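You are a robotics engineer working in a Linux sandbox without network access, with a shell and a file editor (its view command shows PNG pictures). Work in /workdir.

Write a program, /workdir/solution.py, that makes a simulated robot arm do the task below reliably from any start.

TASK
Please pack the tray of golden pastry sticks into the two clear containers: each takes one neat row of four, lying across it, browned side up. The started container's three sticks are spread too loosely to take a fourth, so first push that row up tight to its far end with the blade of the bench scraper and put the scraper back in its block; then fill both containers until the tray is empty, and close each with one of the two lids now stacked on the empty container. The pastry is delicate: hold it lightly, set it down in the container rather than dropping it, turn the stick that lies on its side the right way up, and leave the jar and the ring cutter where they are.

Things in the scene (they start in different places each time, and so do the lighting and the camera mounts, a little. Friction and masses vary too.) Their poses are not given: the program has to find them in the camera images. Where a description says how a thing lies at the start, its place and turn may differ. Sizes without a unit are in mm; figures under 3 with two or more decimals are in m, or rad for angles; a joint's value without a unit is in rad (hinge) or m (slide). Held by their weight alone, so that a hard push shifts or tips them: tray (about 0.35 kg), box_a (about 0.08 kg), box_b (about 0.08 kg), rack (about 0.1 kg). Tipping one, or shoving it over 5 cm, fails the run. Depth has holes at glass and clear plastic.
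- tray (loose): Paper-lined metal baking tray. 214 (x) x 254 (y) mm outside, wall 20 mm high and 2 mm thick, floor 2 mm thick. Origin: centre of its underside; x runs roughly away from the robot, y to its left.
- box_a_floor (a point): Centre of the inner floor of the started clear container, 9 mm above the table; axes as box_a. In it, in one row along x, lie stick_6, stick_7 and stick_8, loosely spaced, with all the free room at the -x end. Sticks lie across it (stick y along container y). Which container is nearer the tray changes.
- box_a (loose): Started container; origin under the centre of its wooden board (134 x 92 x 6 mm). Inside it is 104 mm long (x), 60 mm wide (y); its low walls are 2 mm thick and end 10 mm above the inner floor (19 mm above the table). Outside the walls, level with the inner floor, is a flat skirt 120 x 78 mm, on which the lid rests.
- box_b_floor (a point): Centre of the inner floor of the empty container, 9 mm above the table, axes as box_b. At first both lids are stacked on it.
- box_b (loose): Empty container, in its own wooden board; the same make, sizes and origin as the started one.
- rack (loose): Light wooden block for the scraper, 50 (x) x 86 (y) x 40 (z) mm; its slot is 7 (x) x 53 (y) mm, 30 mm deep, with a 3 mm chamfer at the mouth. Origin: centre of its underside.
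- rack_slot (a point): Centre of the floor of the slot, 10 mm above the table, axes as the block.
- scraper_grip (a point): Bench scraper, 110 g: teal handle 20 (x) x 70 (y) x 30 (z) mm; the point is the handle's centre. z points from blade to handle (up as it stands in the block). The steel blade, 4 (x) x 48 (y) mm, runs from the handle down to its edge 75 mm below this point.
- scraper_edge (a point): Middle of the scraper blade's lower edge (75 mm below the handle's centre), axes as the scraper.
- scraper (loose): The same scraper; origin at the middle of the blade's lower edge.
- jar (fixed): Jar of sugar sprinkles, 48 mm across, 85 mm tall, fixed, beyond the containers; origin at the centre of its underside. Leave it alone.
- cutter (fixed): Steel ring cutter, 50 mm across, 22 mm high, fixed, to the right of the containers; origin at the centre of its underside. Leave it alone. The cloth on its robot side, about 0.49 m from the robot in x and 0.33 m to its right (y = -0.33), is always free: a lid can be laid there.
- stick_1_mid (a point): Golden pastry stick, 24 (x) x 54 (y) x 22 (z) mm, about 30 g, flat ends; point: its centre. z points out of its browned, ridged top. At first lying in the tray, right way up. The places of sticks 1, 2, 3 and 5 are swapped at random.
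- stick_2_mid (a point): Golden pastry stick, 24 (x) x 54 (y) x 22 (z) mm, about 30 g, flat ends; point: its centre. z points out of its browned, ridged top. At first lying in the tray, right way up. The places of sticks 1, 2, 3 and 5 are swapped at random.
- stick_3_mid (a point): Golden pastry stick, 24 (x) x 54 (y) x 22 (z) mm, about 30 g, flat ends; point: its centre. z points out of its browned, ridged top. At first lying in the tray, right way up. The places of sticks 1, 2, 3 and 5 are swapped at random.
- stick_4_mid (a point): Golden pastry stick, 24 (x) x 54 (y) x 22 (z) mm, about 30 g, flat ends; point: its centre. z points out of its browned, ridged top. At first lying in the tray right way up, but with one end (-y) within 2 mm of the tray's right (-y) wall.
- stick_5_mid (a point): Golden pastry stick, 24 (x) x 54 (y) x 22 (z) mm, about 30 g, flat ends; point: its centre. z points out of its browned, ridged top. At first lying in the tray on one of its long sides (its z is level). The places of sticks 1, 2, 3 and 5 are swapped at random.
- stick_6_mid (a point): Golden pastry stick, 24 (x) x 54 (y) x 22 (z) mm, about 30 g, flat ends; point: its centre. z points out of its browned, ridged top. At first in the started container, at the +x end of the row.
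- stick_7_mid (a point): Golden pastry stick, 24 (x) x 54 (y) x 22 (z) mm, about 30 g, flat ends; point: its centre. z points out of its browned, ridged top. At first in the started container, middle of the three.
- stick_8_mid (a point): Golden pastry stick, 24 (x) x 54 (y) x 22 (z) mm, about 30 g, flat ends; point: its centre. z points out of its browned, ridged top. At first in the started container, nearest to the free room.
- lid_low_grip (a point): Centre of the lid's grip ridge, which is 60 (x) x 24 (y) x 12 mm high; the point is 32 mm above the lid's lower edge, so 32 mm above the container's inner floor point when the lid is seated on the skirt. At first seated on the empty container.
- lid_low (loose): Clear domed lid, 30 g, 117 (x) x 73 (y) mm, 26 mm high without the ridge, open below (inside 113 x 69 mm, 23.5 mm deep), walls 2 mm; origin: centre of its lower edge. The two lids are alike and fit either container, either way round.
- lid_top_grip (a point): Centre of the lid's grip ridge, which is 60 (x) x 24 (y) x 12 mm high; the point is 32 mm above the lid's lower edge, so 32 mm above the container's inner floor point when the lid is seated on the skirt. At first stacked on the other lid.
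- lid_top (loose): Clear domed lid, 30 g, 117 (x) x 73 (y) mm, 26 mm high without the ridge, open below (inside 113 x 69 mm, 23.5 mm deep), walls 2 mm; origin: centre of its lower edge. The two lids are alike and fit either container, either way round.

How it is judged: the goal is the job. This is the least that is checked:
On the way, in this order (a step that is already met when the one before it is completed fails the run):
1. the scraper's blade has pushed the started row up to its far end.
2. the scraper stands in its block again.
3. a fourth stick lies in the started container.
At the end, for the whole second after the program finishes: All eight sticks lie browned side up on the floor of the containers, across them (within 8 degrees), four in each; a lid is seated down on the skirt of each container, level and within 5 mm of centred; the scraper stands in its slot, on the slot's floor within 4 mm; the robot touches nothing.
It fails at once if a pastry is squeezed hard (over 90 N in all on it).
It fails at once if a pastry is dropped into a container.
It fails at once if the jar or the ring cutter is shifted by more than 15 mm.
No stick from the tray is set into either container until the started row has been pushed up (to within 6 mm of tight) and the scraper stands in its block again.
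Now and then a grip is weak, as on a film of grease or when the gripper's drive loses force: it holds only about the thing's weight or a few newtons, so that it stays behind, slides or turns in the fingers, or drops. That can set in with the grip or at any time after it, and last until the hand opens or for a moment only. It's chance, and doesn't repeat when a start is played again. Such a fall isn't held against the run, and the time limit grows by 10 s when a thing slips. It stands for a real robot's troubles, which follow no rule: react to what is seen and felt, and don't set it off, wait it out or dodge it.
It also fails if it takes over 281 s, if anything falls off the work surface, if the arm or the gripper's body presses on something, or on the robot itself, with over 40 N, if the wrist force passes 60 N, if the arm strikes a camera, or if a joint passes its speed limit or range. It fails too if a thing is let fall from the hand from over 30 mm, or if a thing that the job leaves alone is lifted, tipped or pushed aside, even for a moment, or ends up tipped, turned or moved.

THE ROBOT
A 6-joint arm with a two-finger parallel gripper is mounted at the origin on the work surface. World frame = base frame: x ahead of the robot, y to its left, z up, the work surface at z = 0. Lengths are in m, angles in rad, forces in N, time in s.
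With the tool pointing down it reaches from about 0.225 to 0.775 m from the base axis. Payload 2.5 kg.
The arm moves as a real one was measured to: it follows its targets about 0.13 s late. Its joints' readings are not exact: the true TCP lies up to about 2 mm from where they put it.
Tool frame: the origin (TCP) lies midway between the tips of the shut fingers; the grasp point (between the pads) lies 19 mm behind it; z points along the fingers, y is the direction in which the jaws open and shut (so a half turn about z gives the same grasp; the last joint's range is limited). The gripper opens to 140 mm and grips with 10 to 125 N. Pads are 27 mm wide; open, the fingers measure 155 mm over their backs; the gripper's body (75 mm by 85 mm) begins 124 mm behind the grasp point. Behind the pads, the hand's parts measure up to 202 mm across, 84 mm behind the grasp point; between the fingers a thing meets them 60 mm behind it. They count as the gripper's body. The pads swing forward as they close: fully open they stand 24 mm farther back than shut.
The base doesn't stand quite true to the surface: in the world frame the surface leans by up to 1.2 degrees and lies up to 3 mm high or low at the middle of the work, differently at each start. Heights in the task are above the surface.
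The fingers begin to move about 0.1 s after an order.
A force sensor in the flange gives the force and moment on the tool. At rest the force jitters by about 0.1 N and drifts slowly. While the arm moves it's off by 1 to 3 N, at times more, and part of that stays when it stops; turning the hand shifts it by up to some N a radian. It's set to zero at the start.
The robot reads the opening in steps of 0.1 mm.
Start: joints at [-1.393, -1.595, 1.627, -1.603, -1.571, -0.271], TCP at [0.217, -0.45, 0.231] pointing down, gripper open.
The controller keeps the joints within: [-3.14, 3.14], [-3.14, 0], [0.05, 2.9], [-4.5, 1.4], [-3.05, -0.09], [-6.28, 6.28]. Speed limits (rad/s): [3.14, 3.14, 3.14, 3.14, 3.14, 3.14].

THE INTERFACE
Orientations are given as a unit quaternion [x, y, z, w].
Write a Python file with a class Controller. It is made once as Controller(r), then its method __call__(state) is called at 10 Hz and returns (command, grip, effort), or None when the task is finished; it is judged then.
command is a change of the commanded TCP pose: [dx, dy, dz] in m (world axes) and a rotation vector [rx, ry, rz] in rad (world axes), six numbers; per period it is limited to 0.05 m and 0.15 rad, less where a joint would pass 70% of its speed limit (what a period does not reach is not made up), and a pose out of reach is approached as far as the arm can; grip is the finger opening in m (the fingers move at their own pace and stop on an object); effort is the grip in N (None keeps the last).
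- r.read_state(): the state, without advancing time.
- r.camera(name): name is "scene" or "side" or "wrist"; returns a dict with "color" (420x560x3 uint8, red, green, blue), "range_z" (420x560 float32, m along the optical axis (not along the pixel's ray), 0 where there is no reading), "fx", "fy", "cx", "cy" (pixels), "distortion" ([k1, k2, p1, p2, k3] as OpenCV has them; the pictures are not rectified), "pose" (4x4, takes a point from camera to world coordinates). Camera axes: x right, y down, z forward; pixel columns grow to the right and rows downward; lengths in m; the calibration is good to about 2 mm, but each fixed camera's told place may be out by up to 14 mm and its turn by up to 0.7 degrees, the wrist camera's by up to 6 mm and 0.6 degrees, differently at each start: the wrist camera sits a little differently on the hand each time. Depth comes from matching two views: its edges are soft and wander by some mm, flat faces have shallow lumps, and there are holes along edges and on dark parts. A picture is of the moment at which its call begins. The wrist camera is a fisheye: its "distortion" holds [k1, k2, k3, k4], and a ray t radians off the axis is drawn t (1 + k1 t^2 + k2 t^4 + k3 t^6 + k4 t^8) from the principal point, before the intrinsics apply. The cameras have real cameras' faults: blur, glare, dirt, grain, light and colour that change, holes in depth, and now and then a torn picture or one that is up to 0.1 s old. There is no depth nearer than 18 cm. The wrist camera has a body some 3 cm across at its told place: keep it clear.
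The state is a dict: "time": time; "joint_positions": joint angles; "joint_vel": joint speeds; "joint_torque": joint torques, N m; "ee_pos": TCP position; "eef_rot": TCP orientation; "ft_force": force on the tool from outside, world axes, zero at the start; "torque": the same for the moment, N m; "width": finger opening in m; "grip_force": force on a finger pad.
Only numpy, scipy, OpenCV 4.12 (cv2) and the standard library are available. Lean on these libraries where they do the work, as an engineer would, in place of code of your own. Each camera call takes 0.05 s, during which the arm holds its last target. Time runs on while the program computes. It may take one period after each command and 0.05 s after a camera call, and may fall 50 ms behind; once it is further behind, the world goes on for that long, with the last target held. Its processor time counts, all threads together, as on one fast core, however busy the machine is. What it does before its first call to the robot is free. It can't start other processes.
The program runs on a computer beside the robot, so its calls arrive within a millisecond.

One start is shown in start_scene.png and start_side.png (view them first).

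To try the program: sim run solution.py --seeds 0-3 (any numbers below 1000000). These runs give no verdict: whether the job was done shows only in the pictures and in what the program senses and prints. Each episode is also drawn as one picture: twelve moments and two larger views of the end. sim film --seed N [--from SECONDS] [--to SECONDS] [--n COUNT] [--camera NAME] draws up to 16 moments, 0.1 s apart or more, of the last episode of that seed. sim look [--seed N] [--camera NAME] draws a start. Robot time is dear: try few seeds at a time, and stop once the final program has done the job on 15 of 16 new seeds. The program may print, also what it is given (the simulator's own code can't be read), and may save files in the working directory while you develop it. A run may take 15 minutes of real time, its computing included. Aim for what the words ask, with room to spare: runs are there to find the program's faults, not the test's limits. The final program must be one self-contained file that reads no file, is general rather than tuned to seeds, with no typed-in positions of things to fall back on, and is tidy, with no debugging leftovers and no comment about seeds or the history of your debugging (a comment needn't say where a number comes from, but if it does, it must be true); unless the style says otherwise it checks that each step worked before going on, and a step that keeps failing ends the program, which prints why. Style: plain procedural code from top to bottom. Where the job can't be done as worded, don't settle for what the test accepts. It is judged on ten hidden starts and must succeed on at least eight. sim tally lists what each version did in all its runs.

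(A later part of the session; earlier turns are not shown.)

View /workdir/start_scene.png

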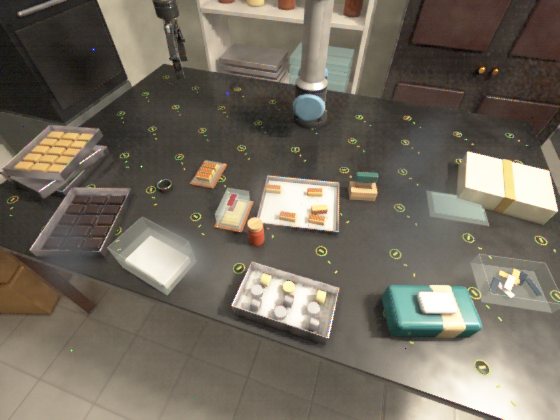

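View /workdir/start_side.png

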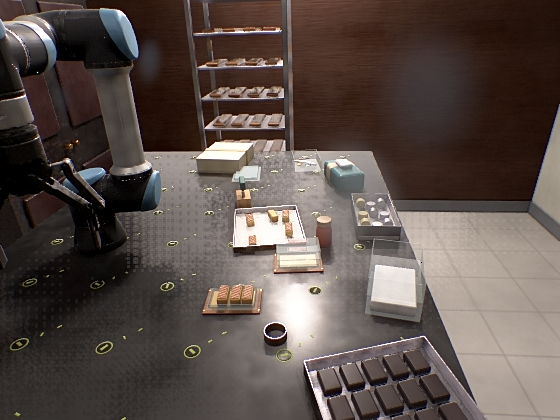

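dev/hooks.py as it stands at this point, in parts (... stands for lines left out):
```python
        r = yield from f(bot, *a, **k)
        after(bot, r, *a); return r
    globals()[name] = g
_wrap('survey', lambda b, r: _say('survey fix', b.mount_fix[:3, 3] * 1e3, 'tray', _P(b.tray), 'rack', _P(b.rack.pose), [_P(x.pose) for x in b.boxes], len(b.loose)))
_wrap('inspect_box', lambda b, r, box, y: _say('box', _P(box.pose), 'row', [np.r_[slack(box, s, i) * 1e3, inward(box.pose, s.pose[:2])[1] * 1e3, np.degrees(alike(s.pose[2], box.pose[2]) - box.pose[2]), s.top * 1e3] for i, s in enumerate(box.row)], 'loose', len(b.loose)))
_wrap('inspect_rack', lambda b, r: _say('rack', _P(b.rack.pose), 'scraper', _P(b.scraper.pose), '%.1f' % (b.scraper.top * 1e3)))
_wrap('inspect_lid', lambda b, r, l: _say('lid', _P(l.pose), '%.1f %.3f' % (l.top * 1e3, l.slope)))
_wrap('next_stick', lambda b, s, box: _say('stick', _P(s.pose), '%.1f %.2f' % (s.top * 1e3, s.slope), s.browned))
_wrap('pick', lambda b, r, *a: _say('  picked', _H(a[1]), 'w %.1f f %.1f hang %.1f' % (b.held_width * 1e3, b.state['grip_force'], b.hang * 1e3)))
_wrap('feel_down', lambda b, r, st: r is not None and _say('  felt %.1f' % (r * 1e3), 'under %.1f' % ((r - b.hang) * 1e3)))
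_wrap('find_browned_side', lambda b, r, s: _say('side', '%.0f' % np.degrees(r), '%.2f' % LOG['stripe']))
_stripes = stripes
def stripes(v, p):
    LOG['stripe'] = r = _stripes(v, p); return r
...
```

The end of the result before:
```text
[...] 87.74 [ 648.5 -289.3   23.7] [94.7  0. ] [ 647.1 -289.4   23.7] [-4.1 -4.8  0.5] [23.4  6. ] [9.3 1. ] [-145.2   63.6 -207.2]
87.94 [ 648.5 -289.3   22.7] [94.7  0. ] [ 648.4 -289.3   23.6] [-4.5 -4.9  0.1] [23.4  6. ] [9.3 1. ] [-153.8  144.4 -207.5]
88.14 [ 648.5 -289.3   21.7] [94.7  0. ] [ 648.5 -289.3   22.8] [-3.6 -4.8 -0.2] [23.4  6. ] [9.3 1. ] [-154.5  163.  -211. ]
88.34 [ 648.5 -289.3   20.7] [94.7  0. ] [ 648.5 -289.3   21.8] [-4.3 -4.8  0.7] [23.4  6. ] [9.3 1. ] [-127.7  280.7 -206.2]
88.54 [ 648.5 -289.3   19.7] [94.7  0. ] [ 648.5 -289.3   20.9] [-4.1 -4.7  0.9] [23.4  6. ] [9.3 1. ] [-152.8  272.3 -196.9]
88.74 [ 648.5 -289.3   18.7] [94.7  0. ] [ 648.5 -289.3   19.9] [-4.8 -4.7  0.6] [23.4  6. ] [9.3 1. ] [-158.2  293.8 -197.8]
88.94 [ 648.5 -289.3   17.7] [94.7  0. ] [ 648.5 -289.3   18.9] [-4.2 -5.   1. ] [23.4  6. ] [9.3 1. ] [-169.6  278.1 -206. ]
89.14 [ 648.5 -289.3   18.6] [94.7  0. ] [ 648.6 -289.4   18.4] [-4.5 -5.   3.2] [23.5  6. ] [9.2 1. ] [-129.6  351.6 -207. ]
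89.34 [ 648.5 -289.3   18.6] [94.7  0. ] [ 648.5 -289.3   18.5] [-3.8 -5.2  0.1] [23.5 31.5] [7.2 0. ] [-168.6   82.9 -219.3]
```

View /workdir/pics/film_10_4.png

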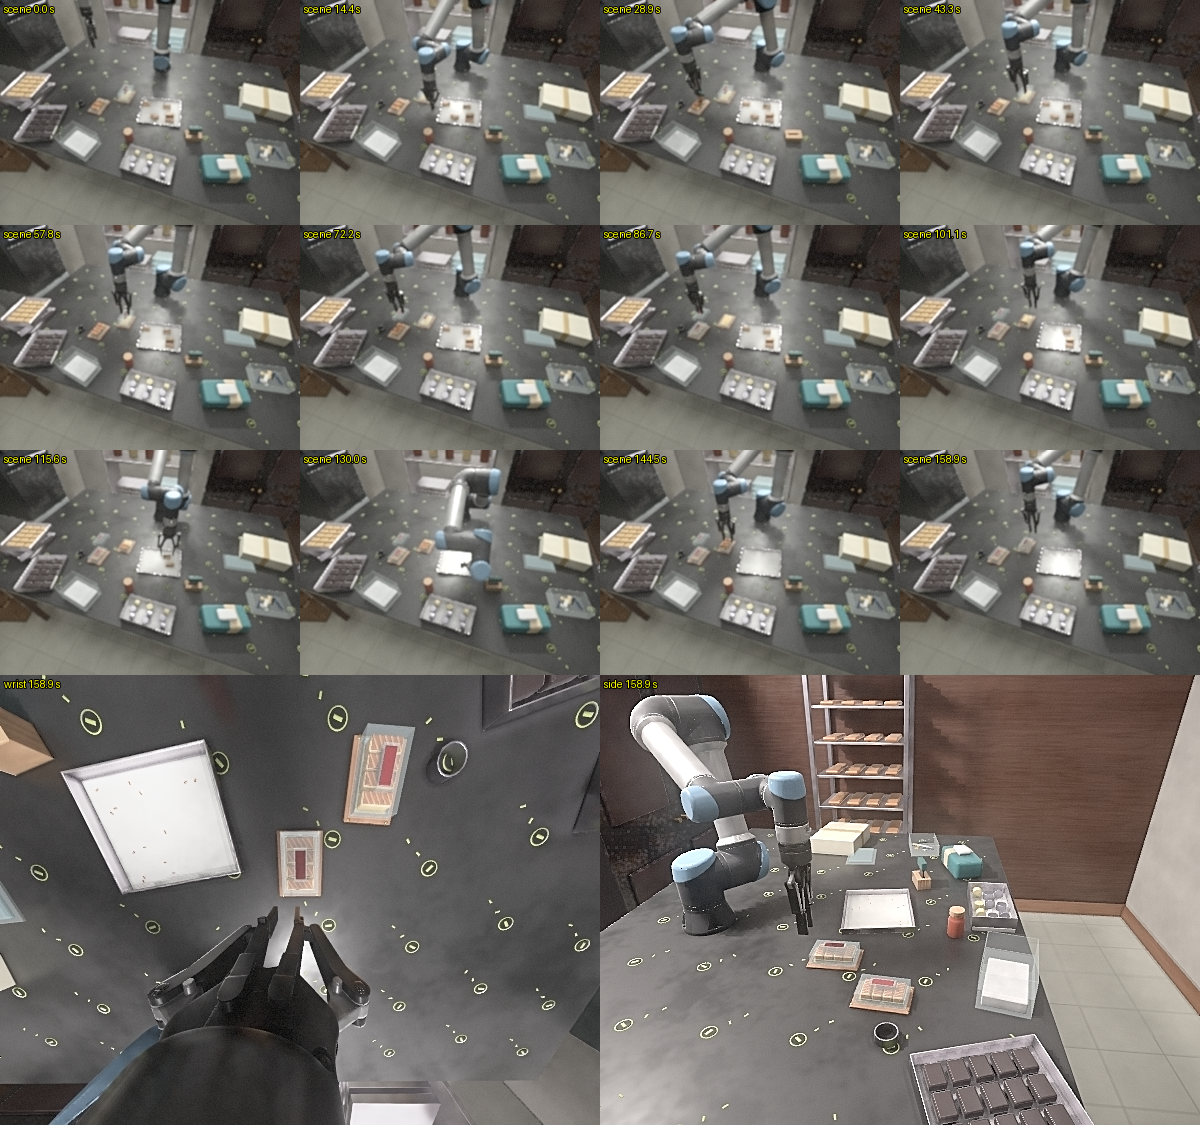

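```bash
cd /workdir/dev; cat > inh.py <<'E'
from lib import *
for f in ('13416869','13418590','13424073','13420969'):
    L=load(f)
    for t,s,k in L['views']:
        if k['held'] is None: continue
        b,v=at(L,t)
        teal=~v.hole&(redness(v) < -0.09 * v.color[..., 1]) & (warmth(v) < -0.05 * v.color[..., 1])
        p=apply(inv(hand_matrix(b.hand)),v.points[teal]); p=p[(abs(p[:,1])<.006)&(abs(p[:,0])<.05)&(p[:,2]<.02)&(p[:,2]>-.06)]
        q=p[p[:,0]<np.percentile(p[:,0],98)-.005]
        pl,on=fit_plane(q,(.01,.003,.002)); a=-np.arctan(pl[0]); u=p[:,0]*np.cos(a)-p[:,2]*np.sin(a); w=p[:,0]*np.sin(a)+p[:,2]*np.cos(a)
        top=abs(w-pl[2]*np.cos(a))<.002
        print(f,'%.0f'%t,len(p),on.sum(),'x',np.percentile(q[on,0],[1,99])*1e3,'a %.1f side %.1f'%(np.degrees(a),np.degrees(pl[1])),'front %.1f'%(np.percentile(u[top],98)*1e3),'hang %.1f (%.1f)'%((pl[2]*np.cos(a)+.09)*1e3,b.hang*1e3))
E
python3 inh.py
```

```text
13416869 25 630 478 x [-0.9 28.7] a 0.1 side 0.0 front 33.2 hang 62.1 (63.0)
13416869 33 609 474 x [-0.7 28.7] a -0.2 side 0.3 front 33.0 hang 62.1 (62.2)
13416869 36 678 482 x [-0.7 28.9] a -0.2 side -0.3 front 33.0 hang 62.0 (62.2)
13418590 25 556 439 x [-1.7 28.4] a -0.8 side 0.1 front 33.4 hang 62.6 (63.0)
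13418590 32 552 439 x [-1.8 28.9] a -0.5 side 1.1 front 33.5 hang 62.7 (63.1)
13418590 34 602 455 x [-1.8 29.7] a -0.4 side -0.1 front 33.1 hang 62.7 (63.1)
13424073 24 568 450 x [ 0.1 29.4] a 0.4 side -0.8 front 33.7 hang 64.9 (63.0)
13424073 32 567 445 x [-0.  29.1] a 0.2 side -0.5 front 33.3 hang 64.8 (65.0)
13424073 34 626 471 x [ 0.2 30.5] a -0.1 side -0.9 front 33.3 hang 64.7 (65.0)
13420969 26 631 497 x [-1.2 29.2] a 0.3 side -1.0 front 33.9 hang 62.3 (63.0)
13420969 33 634 507 x [-1.  29.7] a 0.5 side 0.4 front 33.9 hang 62.3 (62.5)
13420969 36 653 495 x [-1.  29.9] a 0.2 side -0.6 front 34.2 hang 62.2 (62.5)
```

```bash
cd /workdir; python3 - <<'E'
s=open('solution.py').read()
head=s[:s.index("# ------------------------------------------------------------------ moving")]
tail='''# ------------------------------------------------------------------ moving

def position(bot):
    return apply(inv(bot.table), np.array(bot.state["ee_pos"], float))


def shifted(hand, dz):
    return np.array(hand, float) + [0, 0, dz, 0, 0]


def part_with(bot):
    """Note that the held thing has left the hand, and that it must be about here."""
    thing, here = bot.held, position(bot)
    thing.pose = np.r_[here[:2], thing.pose[2] + bot.hand[3] - bot.grip.hand[3]]
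    thing.top += here[2] - bot.grip.hand[2]
    bot.held = None


def step(bot, hand):
    """Command a hand pose for one period, and check that what is held is still there."""
    target = bot.table @ hand_matrix(hand)
    turn = Rotation.from_matrix(target[:3, :3] @ bot.target[:3, :3].T).as_rotvec()
    command = np.r_[target[:3, 3] - bot.target[:3, 3], turn]
    bot.hand, bot.target = np.array(hand, float), target
    yield command, bot.width, bot.effort
    if bot.held is not None and bot.state["width"] < bot.width + 0.004:
        part_with(bot)
        yield from step(bot, shifted(bot.hand, 0.006))
        raise Setback("it slipped out of the fingers")


def wait(bot, periods):
    for _ in range(periods):
        yield from step(bot, bot.hand)


def settle(bot):
    """Wait for the arm and the fingers to catch up, and make up any motion that the arm left out."""
    for _ in range(3):
        yield from wait(bot, 2)
        for _ in range(8):
            fingers_done = bot.held is not None or abs(bot.state["width"] - bot.width) < 0.002
            if fingers_done and np.abs(bot.state["joint_vel"]).max() < 0.006:
                break
            yield from wait(bot, 1)
        actual = tool_matrix(bot.state)
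        if np.abs(actual - bot.target)[:3, 3].max() < 0.0007 and np.abs(actual - bot.target).max() < 0.005:
            return
        bot.target = actual
    raise Setback("the arm does not reach its target")


def glide(bot, legs):
    """Follow straight legs, each a hand pose and a speed, with rounded corners; back off from a bump."""
    poses, times = [bot.hand], [0.0]
    for pose, speed in legs:
        change = np.array(pose) - poses[-1]
        times.append(times[-1] + max(np.hypot(norm(change[:3]) / speed, norm(change[3:]) / TURN), 0.001))
        poses.append(np.array(pose, float))
    ticks = np.linspace(0, times[-1], int(np.ceil(times[-1] / PERIOD)) + 1)
    path = np.array([np.interp(ticks, times, column) for column in np.array(poses).T]).T
    path = uniform_filter1d(np.vstack([path, path[-1]]), 3, axis=0, mode="nearest")
    force = np.array(bot.state["ft_force"])
    for index, pose in enumerate(path):
        yield from step(bot, pose)
        if index > 1 and norm(bot.state["ft_force"] - force) > BUMP:
            for earlier in path[max(index - 4, 0):index - 1][::-1]:
                yield from step(bot, earlier)
            raise Setback("the hand bumped into something")


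def travel_height(bot, start, end):
    """The height at which the hand and its load clear all between two hand poses."""
    corridor = np.zeros(MAP_SHAPE, np.uint8)
    ends = [tuple(int(c) for c in cells_of(hand[:2]))[::-1] for hand in (start, end)]
    cv2.line(corridor, *ends, 1, int((max(bot.width, bot.state["width"], 0.12) + 0.04) / CELL))
    hang = bot.grip.hang if bot.held is not None else 0
    leaning = max(abs(start[4]), abs(end[4])) > 0.2
    return height_map(bot)[corridor > 0].max() + hang + (0.045 if leaning else 0.02)


def travel(bot, goal, stay_high=False):
    """Go up, across and down to a hand pose, or with `stay_high` only as far down as is clear."""
    start, goal = bot.hand, np.array(goal, float)
    safe = travel_height(bot, start, goal)
    if stay_high:
        goal[2] = max(goal[2], travel_height(bot, goal, goal))
    above_start, above_goal = shifted(start, max(safe - start[2], 0)), shifted(goal, max(safe - goal[2], 0))
    legs = [(above_start, RISE), (above_goal, FAST), (goal, RISE)]
    # A leaning hand may skirt the arm's limits on the way, so it has to arrive before it goes down.
    for part in (legs[:2], legs[2:]) if abs(goal[4]) > 0.2 else (legs,):
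        yield from glide(bot, part)
        yield from settle(bot)


def feel_down(bot, expected, beyond):
    """Sink, slowest near the expected height, until contact; return its height, or None if `beyond` it."""
    rest, lowest = bot.state["ft_force"][2], expected - beyond
    while bot.hand[2] > lowest + 1e-6:
        speed = TOUCH if beyond and bot.hand[2] < expected + 0.003 else CREEP
        yield from step(bot, shifted(bot.hand, -min(speed * PERIOD, bot.hand[2] - lowest)))
        if bot.state["ft_force"][2] - rest > CONTACT:
            felt = position(bot)[2] + 0.0002
            yield from step(bot, shifted(bot.hand, felt - bot.hand[2]))
            yield from wait(bot, 2)
            return felt
    yield from wait(bot, 1)
    return None


def look_from_above(bot, xy, yaw, z=LOOK_Z):
    """Put the camera straight over a place and take a view."""
    offset = hand_matrix([0, 0, 0, yaw, 0]) @ bot.told_mount[:, 3]
    yield from travel(bot, [*(xy[:2] - offset[:2]), z, yaw, 0], stay_high=True)
    return make_view(bot, snapshot(bot))


def make_grip(hand, span, depth, hang, gap=GAP, **more):
    """A way to hold a thing `span` wide, which reaches `depth` up between the fingers and `hang` below the TCP."""
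    return SimpleNamespace(hand=np.array(hand, float), span=span, depth=depth, hang=hang, gap=gap, **more)


def pick(bot, thing, grip, effort):
    bot.width, bot.effort = grip.span + grip.gap, effort
    yield from travel(bot, shifted(grip.hand, grip.depth + 0.005))
    felt = yield from feel_down(bot, grip.hand[2], 0)
    if felt is not None:
        if felt > grip.hand[2] + 0.004:
            raise Setback("the fingers came down on something")
        grip.hang += felt + 0.001 - grip.hand[2]
        grip.hand[2] = felt + 0.001
        yield from glide(bot, [(grip.hand, CREEP)])
    while bot.width > grip.span - 0.015:
        bot.width = max(bot.width - 0.008, 0)
        yield from wait(bot, 1)
    yield from wait(bot, 2)
    if abs(bot.state["width"] - grip.span) > 0.008:
        bot.width = grip.span + grip.gap
        yield from wait(bot, 4)
        raise Setback("the fingers did not close on it as they should")
    bot.held, bot.grip = thing, grip
    yield from glide(bot, [(shifted(grip.hand, 0.012), NEAR)])


def release(bot, gap=0.008):
    part_with(bot)
    bot.width = bot.state["width"] + gap
    yield from wait(bot, 3)
    yield from glide(bot, [(shifted(bot.hand, 0.012), NEAR)])


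def set_down(bot, hand):
    """Set what is held down on open ground, where `hand` should just bring it into contact."""
    yield from travel(bot, shifted(hand, 0.015))
    yield from feel_down(bot, hand[2], 0.015)
    yield from release(bot)


def leaning_hands(maps, centre, towards, span, lean=FLIP):
    """The hand poses with room that lean in the direction `towards`, the jaws square to that."""
    hands = [np.r_[centre, wrapped(heading), tilt] for heading, tilt in ((towards, lean), (towards + np.pi, -lean))]
    return [hand for hand in hands if reachable(shifted(hand, 0.1)) and can_grip(maps, hand, span)]


def leaning_directions(maps, centre, span):
    return [towards for towards in np.radians(np.arange(0, 360, 15)) if leaning_hands(maps, centre, towards, span)]


def least_swing(heading, directions):
    """The turn that brings a heading well within the nearest stretch of the directions."""
    if not directions:
        raise GiveUp("there is no room to lean the hand")
    swings = wrapped(np.array(directions) - heading)
    return np.median(swings[np.abs(swings - swings[np.abs(swings).argmin()]) < 0.7])


def persist(bot, what, action, *arguments):
    """Run a step until it works, and give up if it keeps failing."""
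    for _ in range(TRIES):
        try:
            return (yield from action(bot, *arguments))
        except Setback as setback:
            print(f"{bot.state['time']:.0f} s, {what}: {setback}")
            reason = setback
    raise GiveUp(f"{what} keeps failing: {reason}")


# ------------------------------------------------------------------ the containers

def slack(box, stick, index):
    """How far a stick lies short of its place in a tight row."""
    return BOX_END - (index + 0.5) * STICK[0] - inward(box.pose, stick.pose[:2])[0]


def row_start(box):
    """Where along a container its free room ends."""
    return inward(box.pose, box.row[-1].pose[:2])[0] - STICK[0] / 2 if box.row else BOX_END


def lies_well(box, stick):
    x, y = inward(box.pose, stick.pose[:2])
    return (stick.browned and abs(x) < BOX_END and abs(y) < 0.005 and stick.slope < 0.1
            and abs(stick.top - BOX_FLOOR - STICK_H) < 0.003
            and abs(alike(stick.pose[2], box.pose[2]) - box.pose[2]) < np.radians(6))


def inspect_box(bot, box, yaw):
    """Measure an open container and the row in it, far end first."""
    view = yield from look_from_above(bot, box.pose, yaw + ASKEW)
    pose, agreement = measure_box(view, box.pose)
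    if agreement < 0.5:
        raise Setback("the container is not where it was")
    box.pose, box.row = pose, []
    note_sticks(bot, view)
    box.row = sorted((s for s in bot.loose if lies_well(box, s)), key=lambda s: slack(box, s, 0))
    bot.loose = [s for s in bot.loose if not lies_well(box, s)]
    return view


# ------------------------------------------------------------------ the scraper

def inspect_rack(bot):
    """Measure the block, and the scraper in it or in the hand."""
    view = yield from look_from_above(bot, bot.rack, alike(bot.rack[2] + np.pi / 2, np.pi / 2), 0.12)
    if bot.held is None:
        bot.scraper = find_scraper(view) or bot.scraper
    else:
        measure_held_scraper(bot, view)
    pose, _ = fit_rectangle(view, warmth(view), bot.rack, RACK_H, RACK, 0.015)
    pose, agreement = fit_rectangle(view, warmth(view), pose, RACK_H, RACK)
    if agreement < 0.4:
        raise Setback("the scraper's block is not where it was")
    bot.rack = pose
    return view


def scraper_stands(bot, view):
    scraper = find_scraper(view)
    return (scraper is not None and abs(scraper.top - SLOT_FLOOR - SCRAPER_H) < 0.004
            and norm(scraper.pose[:2] - bot.rack[:2]) < 0.012)


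def blade_at(bot, xy, z, yaw):
    """The hand pose that holds the scraper upright with its edge at a place."""
    return np.r_[xy - turned([bot.grip.ahead, 0], yaw), z + bot.grip.hang, yaw, bot.grip.lean]


def take_scraper(bot):
    """Grip the handle over the middle of the slot, which also stands the blade upright."""
    along, depth = inward(bot.rack, bot.scraper.pose[:2])[1], HANDLE_H - 0.003
    hand = [*outward(bot.rack, [0, along]), SLOT_FLOOR + SCRAPER_H - depth,
            alike(bot.rack[2] + np.pi / 2, np.pi / 2), 0]
    grip = make_grip(hand, HANDLE[0], depth, SCRAPER_H - depth, gap=0.032, ahead=0, lean=0, by_ends=False)
    yield from pick(bot, bot.scraper, grip, SCRAPER_GRIP)


def inspect_fallen_scraper(bot):
    """Find the scraper where it lies; its x axis is set to point from the blade to the handle."""
    for z in (SURVEY_Z, LOOK_Z):
        view = yield from look_from_above(bot, bot.scraper.pose, 0, z)
        scraper = find_scraper(view)
        if scraper is None:
            raise Setback("the scraper is not to be seen")
        bot.scraper = scraper
    measure_fallen_scraper(bot, view)


def pick_up_scraper(bot):
    """Grip the fallen scraper by its handle's ends with a leaning hand, so that it can be stood up."""
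    for _ in range(3):
        yield from inspect_fallen_scraper(bot)
        scraper, maps = bot.scraper, grip_maps(bot, bot.scraper)
        heading, thickness, length = scraper.pose[2], *HANDLE
        centre = np.r_[outward(scraper.pose, [thickness / 2 * np.sin(scraper.pitch), 0]),
                       scraper.top - thickness / 2 * np.cos(scraper.pitch)]
        hands = leaning_hands(maps, centre, heading, length, FLIP - scraper.pitch) if abs(scraper.roll) < 0.05 else []
        if hands:
            hand = min(hands, key=lambda hand: abs(hand[3]))
            grip = make_grip(hand, length, thickness, SCRAPER_H - HANDLE_H / 2,
                             ahead=0, lean=-np.copysign(FLIP, hand[4]), by_ends=True)
            return (yield from pick(bot, scraper, grip, SCRAPER_GRIP))
        # It lies askew or hemmed in, so first lay it flat on open cloth.
        yaw, spot = alike(heading, 0), free_spot(maps[0], centre[:2], 0.11)
        swing = least_swing(heading, leaning_directions(maps, np.r_[spot, thickness / 2], length))
        hand = [*centre, yaw, -scraper.pitch * np.cos(yaw - heading)]
        yield from pick(bot, scraper, make_grip(hand, length, thickness / 2, thickness, ahead=0, lean=None), SCRAPER_GRIP)
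        yield from set_down(bot, [*spot, thickness / 2 + 0.002, wrapped(yaw + swing), 0])
    raise Setback("the fallen scraper cannot be gripped")


def insert_scraper(bot):
    """Lower the blade into the slot, feeling for it to either side if it lands on the block."""
    if bot.grip.by_ends:
        yaw = alike(bot.rack[2], 0 if bot.grip.lean < 0 else np.pi)
    else:
        yield from inspect_rack(bot)
        yaw = alike(bot.rack[2] + np.pi / 2, np.pi / 2)
    for aside in (0, 0.004, -0.004):
        hand = blade_at(bot, outward(bot.rack, [aside, 0]), SLOT_FLOOR, yaw)
        yield from travel(bot, shifted(hand, RACK_H - SLOT_FLOOR + 0.006))
        felt = yield from feel_down(bot, hand[2], 0.003)
        if felt is None or felt < hand[2] + 0.018:
            return (yield from release(bot, 0.03))
    raise Setback("the blade does not find the slot")


def stow_scraper(bot):
    """See to it that the scraper stands in its block."""
    for _ in range(3):
        if bot.held is not None and bot.grip.lean is None:
            yield from set_down(bot, [*free_spot(height_map(bot), bot.hand[:2], 0.11), HANDLE[0] / 2, bot.hand[3], 0])
        if bot.held is None:
            if scraper_stands(bot, (yield from inspect_rack(bot))):
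                return
            yield from pick_up_scraper(bot)
        yield from insert_scraper(bot)
    raise Setback("the scraper does not stand in its block")


def push_row(bot, box):
    """Lower the blade into the free room and push the row up to the far end."""
    yaw = alike(box.pose[2] + np.pi / 2, np.pi / 2)

    def hand_at(x, height):
        return blade_at(bot, outward(box.pose, [x, 0]), BOX_FLOOR + height, yaw)

    entry, end = (row_start(box) - BOX_END) / 2, BOX_END - len(box.row) * STICK[0] - BLADE_THICKNESS / 2 + 0.001
    yield from travel(bot, hand_at(entry, STICK_H + 0.006))
    floor = hand_at(entry, 0)[2]
    felt = yield from feel_down(bot, floor, 0.002)
    if felt is not None and felt > floor + 0.005:
        raise Setback("the blade came down on something")
    height = 0.0025 + (felt - floor if felt is not None else 0)
    yield from glide(bot, [(hand_at(entry, height), CREEP), (hand_at(end, height), CREEP)])
    yield from wait(bot, 2)
    yield from glide(bot, [(hand_at(end - 0.005, height), NEAR)])


def tighten_row(bot, box):
    if bot.held is None or bot.grip.span != HANDLE[0]:
        yield from stow_scraper(bot)
        yield from take_scraper(bot)
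    for _ in range(TRIES):
        view = yield from inspect_box(bot, box, alike(box.pose[2] + np.pi / 2, np.pi / 2))
        measure_held_scraper(bot, view)
        if len(box.row) != ROW - 1:
            raise Setback(f"the started container shows a row of {len(box.row)}")
        if slack(box, box.row[-1], ROW - 2) < 0.0025:
            return
        yield from push_row(bot, box)
    raise GiveUp("the started row does not close up")


# ------------------------------------------------------------------ the sticks

def upright_grip(bot, stick, yaw):
    """The best grip from above that has room, by the ends if possible; None if there is none."""
    maps, depth = grip_maps(bot, stick), 0.009
    by_ends = [(alike(stick.pose[2], yaw), STICK[1], offset) for offset in (PAD_OFFSET, 0.003, -0.007, 0.007)]
    across = [(alike(stick.pose[2] + np.pi / 2, yaw + np.pi / 2), STICK[0], offset)
              for offset in (0, 0.008, -0.008, 0.016, -0.016)]
    for heading, span, offset in by_ends + across:
        hand = np.r_[stick.pose[:2] + turned([offset, 0], heading), stick.top - depth - pad_retreat(span), heading, 0]
        if can_grip(maps, hand, span):
            bottom = stick.top - (STICK_H if stick.browned else STICK[0]) - min(stick.slope, 0.4) * 0.02
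            return make_grip(hand, span, depth, hand[2] - bottom, offset=offset)
    return None


def packing_grip(bot, box, stick):
    """The grip with which a stick can go into the container as it lies; None if there is none."""
    grip = upright_grip(bot, stick, box.pose[2]) if stick.browned and stick.slope < 0.1 else None
    # Fingers on a stick's long sides have room only in an empty container.
    return grip if grip and (grip.offset == PAD_OFFSET or grip.offset == 0 and not box.row) else None


def tray_spot(bot, stick):
    return free_spot(height_map(bot, without=stick), bot.tray[:2], 0.07, footprint(bot.tray, TRAY))


def move_to_tray(bot, stick, swing=None):
    """Move a stick to a roomy part of the tray, turning it by `swing`, or else square to the tray."""
    grip = upright_grip(bot, stick, 0)
    if grip is None:
        raise Setback("there is no room for the fingers around a stick")
    if swing is None:
        swing = alike(bot.tray[2], stick.pose[2]) - stick.pose[2]
    yield from pick(bot, stick, grip, STICK_GRIP)
    yield from set_down(bot, [*tray_spot(bot, stick), TRAY_FLOOR + grip.hang, wrapped(grip.hand[3] + swing), 0])


def find_browned_side(bot, stick):
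    """Look at one long side, between the open fingers, and give the heading of the browned one."""
    pose = np.r_[stick.pose[:2], alike(stick.pose[2], 0)]
    bot.width = 0.14
    view = yield from look_from_above(bot, outward(pose, [0.155, 0]), pose[2])
    side = np.stack([np.full(FACE_GRID.shape[:2], STICK_H / 2), FACE_GRID[..., 1]], axis=-1)
    points = with_z(outward(pose, side), stick.top - STICK[0] / 2 - FACE_GRID[..., 0])
    return pose[2] if stripes(view, points) > STRIPED else pose[2] + np.pi


def turn_over(bot, stick):
    """Give a stick a quarter turn about its length: grip it leaning one way, lay it leaning the other."""
    browned_side = yield from find_browned_side(bot, stick)
    maps, length = grip_maps(bot, stick), STICK[1]
    centre = np.r_[stick.pose[:2], stick.top - STICK_H / 2]
    landing = np.r_[tray_spot(bot, stick), TRAY_FLOOR + STICK_H / 2 + 0.001]
    directions = leaning_directions(maps, landing, length)
    lays = [hand for towards in directions for hand in leaning_hands(maps, landing, towards, length)]
    plans = [(hand, lay) for hand in leaning_hands(maps, centre, browned_side, length)
             for lay in lays if hand[4] != lay[4]]
    if not plans:
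        return (yield from move_to_tray(bot, stick, least_swing(browned_side, directions)))
    hand, lay = min(plans, key=lambda p: abs(p[0][3] - bot.hand[3]) + abs(p[1][3] - p[0][3]) + abs(p[1][3]))
    yield from pick(bot, stick, make_grip(hand, length, 0.02, 0.014), STICK_GRIP)
    yield from set_down(bot, lay)


def pack(bot, box, stick, grip):
    """Lower a stick into the container clear of the row, slide it up to the row and set it down."""
    count = len(box.row) + 1
    entry = max(row_start(box) - STICK[0] / 2 - 0.005, (row_start(box) - BOX_END) / 2)
    place = max(entry, BOX_END - (count - 0.5) * STICK[0] - 0.0007 * count)
    yaw = box.pose[2] + (np.pi / 2 if grip.span == STICK[0] else 0)

    def hand_at(x, height):
        return [*(outward(box.pose, [x, 0]) + turned([grip.offset, 0], yaw)), BOX_FLOOR + grip.hang + height, yaw, 0]

    yield from pick(bot, stick, grip, STICK_GRIP)
    yield from travel(bot, hand_at(entry, STICK_H + 0.005))
    floor = hand_at(entry, 0)[2]
    felt = yield from feel_down(bot, floor + 0.0025, 0)
    if felt is not None and felt > floor + 0.007:
        raise Setback("the stick came down on something")
    yield from glide(bot, [(hand_at(place, bot.hand[2] - floor + (0 if felt is None else 0.001)), CREEP)])
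    # In a weak grip the stick slides up the pads unfelt; past the floor's height it is down either way.
    yield from feel_down(bot, floor, 0.0015)
    yield from release(bot)


def search_for_sticks(bot):
    """Look over the table until all the sticks are accounted for."""
    for place in [bot.tray, bot.hand] + [box.pose for box in bot.boxes] + [np.array(WORK_MIDDLE)]:
        if len(bot.loose) + sum(len(box.row) for box in bot.boxes) >= ROW * len(bot.boxes):
            return
        view = yield from look_from_above(bot, place, 0, SURVEY_Z)
        note_sticks(bot, view, 0.22)


def in_box(box, stick):
    return inside(inward(box.pose, stick.pose[:2]), BOARD, 0.01) > 0


def astray(bot, stick):
    """Whether a stick lies anywhere but flat on the tray's floor."""
    return stick.top > 0.029 or stick.slope > 0.15 or not inside(inward(bot.tray, stick.pose[:2]), TRAY)


def next_stick(bot, box):
    """Look closely at the stick to handle next: the topmost stray, or else the one that is least trouble."""
    def rank(stick):
        if astray(bot, stick):
            return 0, -stick.top
        grip = packing_grip(bot, box, stick)
        return 1, grip is None, not stick.browned, grip.span if grip else 0, norm(stick.pose[:2] - box.pose[:2])

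    for _ in range(TRIES):
        yield from search_for_sticks(bot)
        if not bot.loose:
            break
        place = min(bot.loose, key=rank).pose
        note_sticks(bot, (yield from look_from_above(bot, place, alike(place[2], box.pose[2]))))
        stick = min(bot.loose, key=lambda s: norm(s.pose[:2] - place[:2]), default=None)
        if stick is not None and norm(stick.pose[:2] - place[:2]) < 0.02:
            return stick
    raise Setback("a stick is not to be found")


def add_stick(bot, box):
    """Bring a container one stick nearer to its full row; return whether it has that already."""
    if bot.held is not None:
        yield from set_down(bot, [*tray_spot(bot, None), TRAY_FLOOR + bot.grip.hang, *bot.hand[3:]])
    yield from inspect_box(bot, box, box.pose[2])
    if len(box.row) == ROW and not any(in_box(box, stick) for stick in bot.loose):
        return True
    # A stick that lies too far from the row would leave no room for the last one, so it is laid anew.
    while 0 < len(box.row) < ROW and slack(box, box.row[-1], len(box.row) - 1) > 0.0045:
        bot.loose.append(box.row.pop())
    for _ in range(2 * TRIES):
        stick = yield from next_stick(bot, box)
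        grip = packing_grip(bot, box, stick)
        if grip and len(box.row) < ROW and not any(in_box(box, s) for s in bot.loose if s is not stick):
            yield from pack(bot, box, stick, grip)
            return False
        came_from_box = in_box(box, stick)
        yield from (move_to_tray if stick.browned or astray(bot, stick) else turn_over)(bot, stick)
        if came_from_box:
            return False
    raise GiveUp("a stick cannot be brought to lie browned side up")


def fill(bot, box):
    for _ in range(ROW + 2 * TRIES):
        if (yield from persist(bot, "packing a stick", add_stick, box)):
            return
    raise GiveUp("a container does not get its row of four")


# ------------------------------------------------------------------ the lids

def inspect_lid(bot, lid):
    """Measure a lid from straight above, seeking it about where it was last seen or lost."""
    others = [other for other in bot.lids if other is not lid]
    for z in (LOOK_Z, SURVEY_Z, LOOK_Z):
        place = lid.pose
        view = yield from look_from_above(bot, place, alike(place[2], 0) + ASKEW, z)
        seen = [found for found in find_lids(view)
                if all(norm(found.pose[:2] - o.pose[:2]) > 0.02 or abs(found.top - o.top) > 0.01 for o in others)]
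        if seen:
            found = min(seen, key=lambda found: norm(found.pose[:2] - place[:2]))
            lid.pose, lid.top, lid.slope = found.pose, found.top, found.slope
            if norm(lid.pose[:2] - place[:2]) < 0.025:
                return
    raise Setback("a lid is not to be seen")


def pick_lid(bot, lid):
    depth = 0.009
    hand = [*lid.pose[:2], lid.top - depth, alike(lid.pose[2], 0), 0]
    yield from pick(bot, lid, make_grip(hand, RIDGE_WIDTH, depth, RIDGE_TOP - depth + lid.slope * LID[0] / 2), LID_GRIP)


def lies_on(lid, box):
    corners = outward(lid.pose, patch(LID[0] / 2, LID[1] / 2, 0.005))
    return inside(inward(box.pose, corners), SKIRT).any()


def seated(lid, box):
    return (norm(lid.pose[:2] - box.pose[:2]) < 0.004 and lid.slope < 0.05
            and abs(lid.top - BOX_FLOOR - RIDGE_TOP) < 0.003)


def lay_lid_aside(bot, lid, box):
    """See to it that a lid lies flat on the cloth, clear of a container."""
    for _ in range(3):
        if bot.held is None:
            yield from inspect_lid(bot, lid)
            if lid.top < RIDGE_TOP + 0.003 and lid.slope < 0.05 and not lies_on(lid, box):
                return
            yield from pick_lid(bot, lid)
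        yield from set_down(bot, [*free_spot(height_map(bot), LID_PARK, 0.08), RIDGE_TOP - bot.grip.depth, 0, 0])
    raise Setback("a lid does not lie flat on the cloth")


def cover(bot, lid, box):
    if bot.held is None:
        yield from inspect_lid(bot, lid)
        if seated(lid, box):
            return
    if bot.held is not None or lid.slope > 0.05 or lies_on(lid, box):
        # The lid is askew, and may have upset the container: start afresh.
        yield from lay_lid_aside(bot, lid, box)
        yield from fill(bot, box)
    yield from pick_lid(bot, lid)
    skirt = BOX_FLOOR + RIDGE_TOP - bot.grip.depth
    yield from travel(bot, [*box.pose[:2], skirt + STICK_H + 0.006, alike(box.pose[2], 0), 0])
    felt = yield from feel_down(bot, skirt, 0.0015)
    if felt is not None and felt > skirt + 0.007:
        raise Setback("the lid did not go down onto the skirt")
    yield from release(bot)
    yield from inspect_lid(bot, lid)
    if not seated(lid, box):
        raise Setback("the lid is not seated")


# ------------------------------------------------------------------ the job

def job(bot):
    try:
        yield from survey(bot)
        (started, empty), (top_lid, low_lid) = bot.boxes, bot.lids
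        yield from persist(bot, "pushing the row up", tighten_row, started)
        yield from persist(bot, "putting the scraper back", stow_scraper)
        yield from fill(bot, started)
        yield from persist(bot, "closing the started container", cover, top_lid, started)
        yield from persist(bot, "taking the second lid off", lay_lid_aside, low_lid, empty)
        yield from fill(bot, empty)
        yield from persist(bot, "closing the second container", cover, low_lid, empty)
        print(f"Both containers are packed and closed after {bot.state['time']:.0f} s.")
    except (Setback, GiveUp) as reason:
        print(f"Stopped after {bot.state['time']:.0f} s: {reason}.")


class Controller:
    def __init__(self, r):
        state = r.read_state()
        tool = tool_matrix(state)
        self.bot = SimpleNamespace(
            robot=r, state=state, target=tool, hand=np.r_[tool[:3, 3], np.arctan2(tool[1, 0], tool[0, 0]), 0],
            width=state["width"], effort=STICK_GRIP, held=None, grip=None, loose=[],
            lens=None, table=np.eye(4), mount_fix=np.eye(4), depth_scale=1.0)
        self.commands = job(self.bot)

    def __call__(self, state):
        self.bot.state = state
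        return next(self.commands, None)
'''
h=head
def rep(a,b):
    global h
    assert a in h,a
    h=h.replace(a,b)
rep("0.35, 0.18, 0.06, 0.014, 0.005 ","0.35, 0.18, 0.06, 0.014, 0.005 ")
rep("STICK_GRIP, LID_GRIP, SCRAPER_GRIP = 12, 15, 25 ","STICK_GRIP, LID_GRIP, SCRAPER_GRIP = 10, 15, 22 ")
rep("CONTACT, BUMP = 3.0, 12.0 ","CONTACT, BUMP = 2.5, 12.0 ")
rep("FLIP = np.pi / 4\n","PAD_OFFSET = -0.002         # the pads are wider than a stick: they stand out away from the row\nFLIP = np.pi / 4            # the hand's lean before and after a quarter turn\nASKEW = 0.1                 # edges are measured more finely if they cross the pixel rows\n")
rep('''def with_z(''','''def wrapped(angle):
    return (angle + np.pi) % (2 * np.pi) - np.pi


def with_z(''')
rep("(bot.rack.pose, RACK, RACK_H)","(bot.rack, RACK, RACK_H)")
rep("bot.rack = SimpleNamespace(pose=bot.scraper.pose)","bot.rack = bot.scraper.pose")
rep("(bot.rack.pose, RACK)","(bot.rack, RACK)")
rep('''def grip_maps(bot, stick):
    return height_map(bot, without=stick), height_map(bot, sticks=False)''','''def grip_maps(bot, thing):
    return height_map(bot, without=thing), height_map(bot, without=thing, sticks=False)''')
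rep("free_spot(height_map(bot), WORK_MIDDLE, 0.05)","free_spot(height_map(bot), WORK_MIDDLE, 0.07)")
rep("feel_down(bot, [(-0.012, TOUCH)])","feel_down(bot, 0.012, 0.024)")
a=h.index("def find_scraper("); b=h.index("def stripes(")
h=h[:a]+'''def teal(view):
    green = view.color[..., 1]
    return ~view.hole & (redness(view) < -0.09 * green) & (warmth(view) < -0.05 * green)


def find_scraper(view):
    """The scraper, standing or lying, by its teal handle."""
    mask = teal(view) & view.valid & (view.points[..., 2] > 0.012) & IN_REACH[cells_of(view.points[..., :2])]
    for blob in sorted(blobs(opened(mask, 3), 200), key=np.sum, reverse=True):
        points = view.points[blob]
        top = np.percentile(points[:, 2], 70)
        pose, misfit = as_rectangle(points[points[:, 2] > top - 0.012, :2], HANDLE)
        if misfit < 0.03:
            if top > SCRAPER_H:
                pose, _ = fit_rectangle(view, -redness(view), pose, top - 0.002, HANDLE)
            return SimpleNamespace(pose=pose, size=HANDLE, top=top, points=points)
    return None


def measure_held_scraper(bot, view):
    """Update the grip from the top of the handle, in case it has slid or turned in the fingers."""
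    points = apply(inv(hand_matrix(bot.hand)), view.points[teal(view)])
    points = points[(np.abs(points) < [0.06, 0.006, 0.04]).all(axis=1)]
    if len(points) < 150:
        return
    plane, _ = fit_plane(points[points[:, 0] < np.percentile(points[:, 0], 98) - 0.005], (0.01, 0.003, 0.002))
    lean = -np.arctan(plane[0])
    along, down = turned(points[:, ::2], lean).T
    top = plane[2] * np.cos(lean)
    front = np.percentile(along[np.abs(down - top) < 0.002], 98) + HANDLE_ROUNDING
    bot.grip.lean, bot.grip.ahead, bot.grip.hang = lean, front - HANDLE[1] / 2, top + SCRAPER_H


def measure_fallen_scraper(bot, view):
    """Add to a lying scraper the side that its blade is on, and the slopes of the handle's upper face."""
    scraper, known = bot.scraper, height_map(bot, without=bot.scraper)

    def blade_evidence(side):
        xy = outward(scraper.pose, patch(0.015, 0.018) + [side * 0.04, 0])
        heights = sample(view, np.where(view.hole, 1, view.points[..., 2]), with_z(xy, scraper.top / 2))
        return np.mean(heights > known[cells_of(xy)] + 0.003)

    if blade_evidence(1) > blade_evidence(-1):
        scraper.pose[2] = wrapped(scraper.pose[2] + np.pi)
    size = HANDLE_H, HANDLE[1]
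    scraper.pose, _ = fit_rectangle(view, -redness(view), scraper.pose, scraper.top - 0.002, size)
    local = inward(scraper.pose, scraper.points[:, :2])
    plane, _ = fit_plane(with_z(local, scraper.points[:, 2])[inside(local, size, -0.005) > 0.5], (0.02, 0.004, 0.002))
    scraper.pitch, scraper.roll, scraper.top = np.arctan(plane[0]), np.arctan(plane[1]), plane[2]
    scraper.size = 2 * SCRAPER_H - HANDLE_H, HANDLE[1]


'''+h[b:]
rep("key=lambda scraper: scraper.pixels","key=lambda scraper: len(scraper.points)")
rep("HANDLE, HANDLE_H, SCRAPER_H, BLADE_THICKNESS = (0.020, 0.070), 0.030, 0.090, 0.004","HANDLE, HANDLE_H, HANDLE_ROUNDING = (0.020, 0.070), 0.030, 0.0015\nSCRAPER_H, BLADE_THICKNESS = 0.090, 0.004")
rep('''    others = height_map(bot, sticks=False)[window]
    others = np.where(others > 0.021, 1.0, others - 0.001).astype(np.float32)
    plateau = (heights > 0.017) & (heights > cv2.dilate(others, np.ones((3, 3))) + 0.002) & (heights < 0.075)
''','''    others = cv2.dilate(height_map(bot, sticks=False)[window], np.ones((3, 3)))
    plateau = (heights > 0.016) & (heights > others + np.where(others > TRAY_RIM + 0.001, 0.006, 0.001))
    plateau &= (heights > cv2.dilate(heights, np.ones((5, 5))) - 0.007) & (heights < 0.1) & IN_REACH[window]
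''')
rep('''    browned = stripes(view, with_z(outward(pose, FACE_GRID), top)) > STRIPED
''','''    face = with_z(outward(pose, FACE_GRID), top + FACE_GRID @ plane[:2])
    if sample(view, redness(view), face).mean() < -8:
        return None
    browned = stripes(view, face) > STRIPED
''')
rep('''    face = with_z(local, near[:, 2])[inside(local, STICK, -0.005) > 0.5]
    if len(face) < 30:
        return None
    plane, _ = fit_plane(face, (0.02, 0.004, 0.003))''','''    middle = with_z(local, near[:, 2])[inside(local, STICK, -0.005) > 0.5]
    if len(middle) < 30:
        return None
    plane, _ = fit_plane(middle, (0.02, 0.004, 0.003))''')
rep("SimpleNamespace(pose=top_lid.pose, size=LID, top=BOX_FLOOR + RIDGE_TOP)","SimpleNamespace(pose=top_lid.pose, size=LID, top=BOX_FLOOR + RIDGE_TOP, slope=0)")
open('solution.py','w').write(h+tail)
s=open('dev/hooks.py').read()
s=s.replace("b.rack.pose","b.rack").replace("_H(a[1]), 'w %.1f f %.1f hang %.1f' % (b.held_width * 1e3, b.state['grip_force'], b.hang * 1e3)","_H(a[1].hand), 'w %.1f f %.1f' % (b.state['width'] * 1e3, b.state['grip_force'])")
s=s.replace("lambda b, r, st: r is not None and _say('  felt %.1f' % (r * 1e3), 'under %.1f' % ((r - b.hang) * 1e3))","lambda b, r, e, bey: (r is not None or bey) and _say('  felt', 'NONE' if r is None else '%+.1f' % ((r - e) * 1e3))")
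s=s.replace("_stripes = stripes","_wrap('inspect_fallen_scraper', lambda b, r: _say('fallen', _P(b.scraper.pose), '%.1f pitch %.1f roll %.1f' % (b.scraper.top * 1e3, np.degrees(b.scraper.pitch), np.degrees(b.scraper.roll))))\n_stripes = stripes")
s=s.replace("[np.r_[slack(box, s, i) * 1e3, inward(box.pose, s.pose[:2])[1] * 1e3, np.degrees(alike(s.pose[2], box.pose[2]) - box.pose[2]), s.top * 1e3] for i, s in enumerate(box.row)]","' '.join(['(%.1f %.1f %.0f)' % (slack(box, s, i) * 1e3, inward(box.pose, s.pose[:2])[1] * 1e3, np.degrees(alike(s.pose[2], box.pose[2]) - box.pose[2])) for i, s in enumerate(box.row)])")
open('dev/hooks.py','w').write(s)
E
cd dev; cat > regress.py <<'E'
from lib import *
# re-run the stick finder on logged views
for f in sys.argv[1:]:
    L=load(f)
    for t,s,k in L['views'][5:]:
        b,v=at(L,t)
        if hasattr(b.rack,'pose'): b.rack=b.rack.pose
        t0=time.process_time(); S=[x for x in find_sticks(b,v,.17) if in_full_sight(v,x.pose[:2],.13)]
        print('%.0f'%t,'%.2fs'%(time.process_time()-t0),' '.join('(%.0f %.0f %.0f z%.0f %s)'%(*P(x.pose),x.top*1e3,'B' if x.browned else 'g') for x in S))
E
OPENBLAS_NUM_THREADS=1 python3 regress.py 13424073
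```

```text
18 0.09s 
24 0.13s (503 -83 -7 z31 B) (530 -85 -7 z31 B) (560 -89 -6 z31 B)
32 0.15s (564 -89 -6 z30 B) (540 -86 -7 z31 B) (516 -84 -7 z31 B)
34 0.09s 
40 0.09s 
42 0.15s (564 -90 -7 z31 B) (540 -86 -7 z31 B) (516 -85 -7 z31 B)
44 0.20s (480 230 25 z24 B) (527 107 21 z24 B) (542 284 22 z24 B) (574 300 18 z26 g) (595 210 20 z24 B)
45 0.18s (541 284 23 z24 B) (575 301 20 z26 g) (594 210 20 z24 B)
54 0.18s (489 -81 -7 z31 B) (564 -90 -7 z31 B) (540 -86 -7 z31 B) (516 -85 -7 z31 B)
56 0.21s 
65 0.02s 
66 0.02s 
74 0.02s 
76 0.09s (480 228 24 z24 B) (526 108 22 z24 B)
87 0.05s (505 -228 -4 z31 B)
89 0.12s (479 230 24 z25 B) (542 284 22 z25 B) (572 301 17 z26 g)
99 0.10s (505 -227 -4 z31 B) (480 -226 -3 z31 B)
101 0.09s (541 285 23 z25 B) (574 302 19 z26 g)
111 0.19s (505 -228 -4 z31 B) (455 -224 -4 z31 B) (480 -226 -3 z31 B)
114 0.05s (575 303 21 z26 g)
115 0.05s 
124 0.05s (542 217 -32 z26 g)
125 0.05s 
136 0.05s (543 217 -30 z24 B)
145 0.22s (429 -223 -3 z32 B) (455 -224 -4 z31 B) (480 -226 -4 z31 B) (505 -228 -4 z31 B)
147 0.23s (505 -227 -4 z31 B) (480 -226 -3 z31 B) (455 -224 -4 z31 B)
156 0.01s
```

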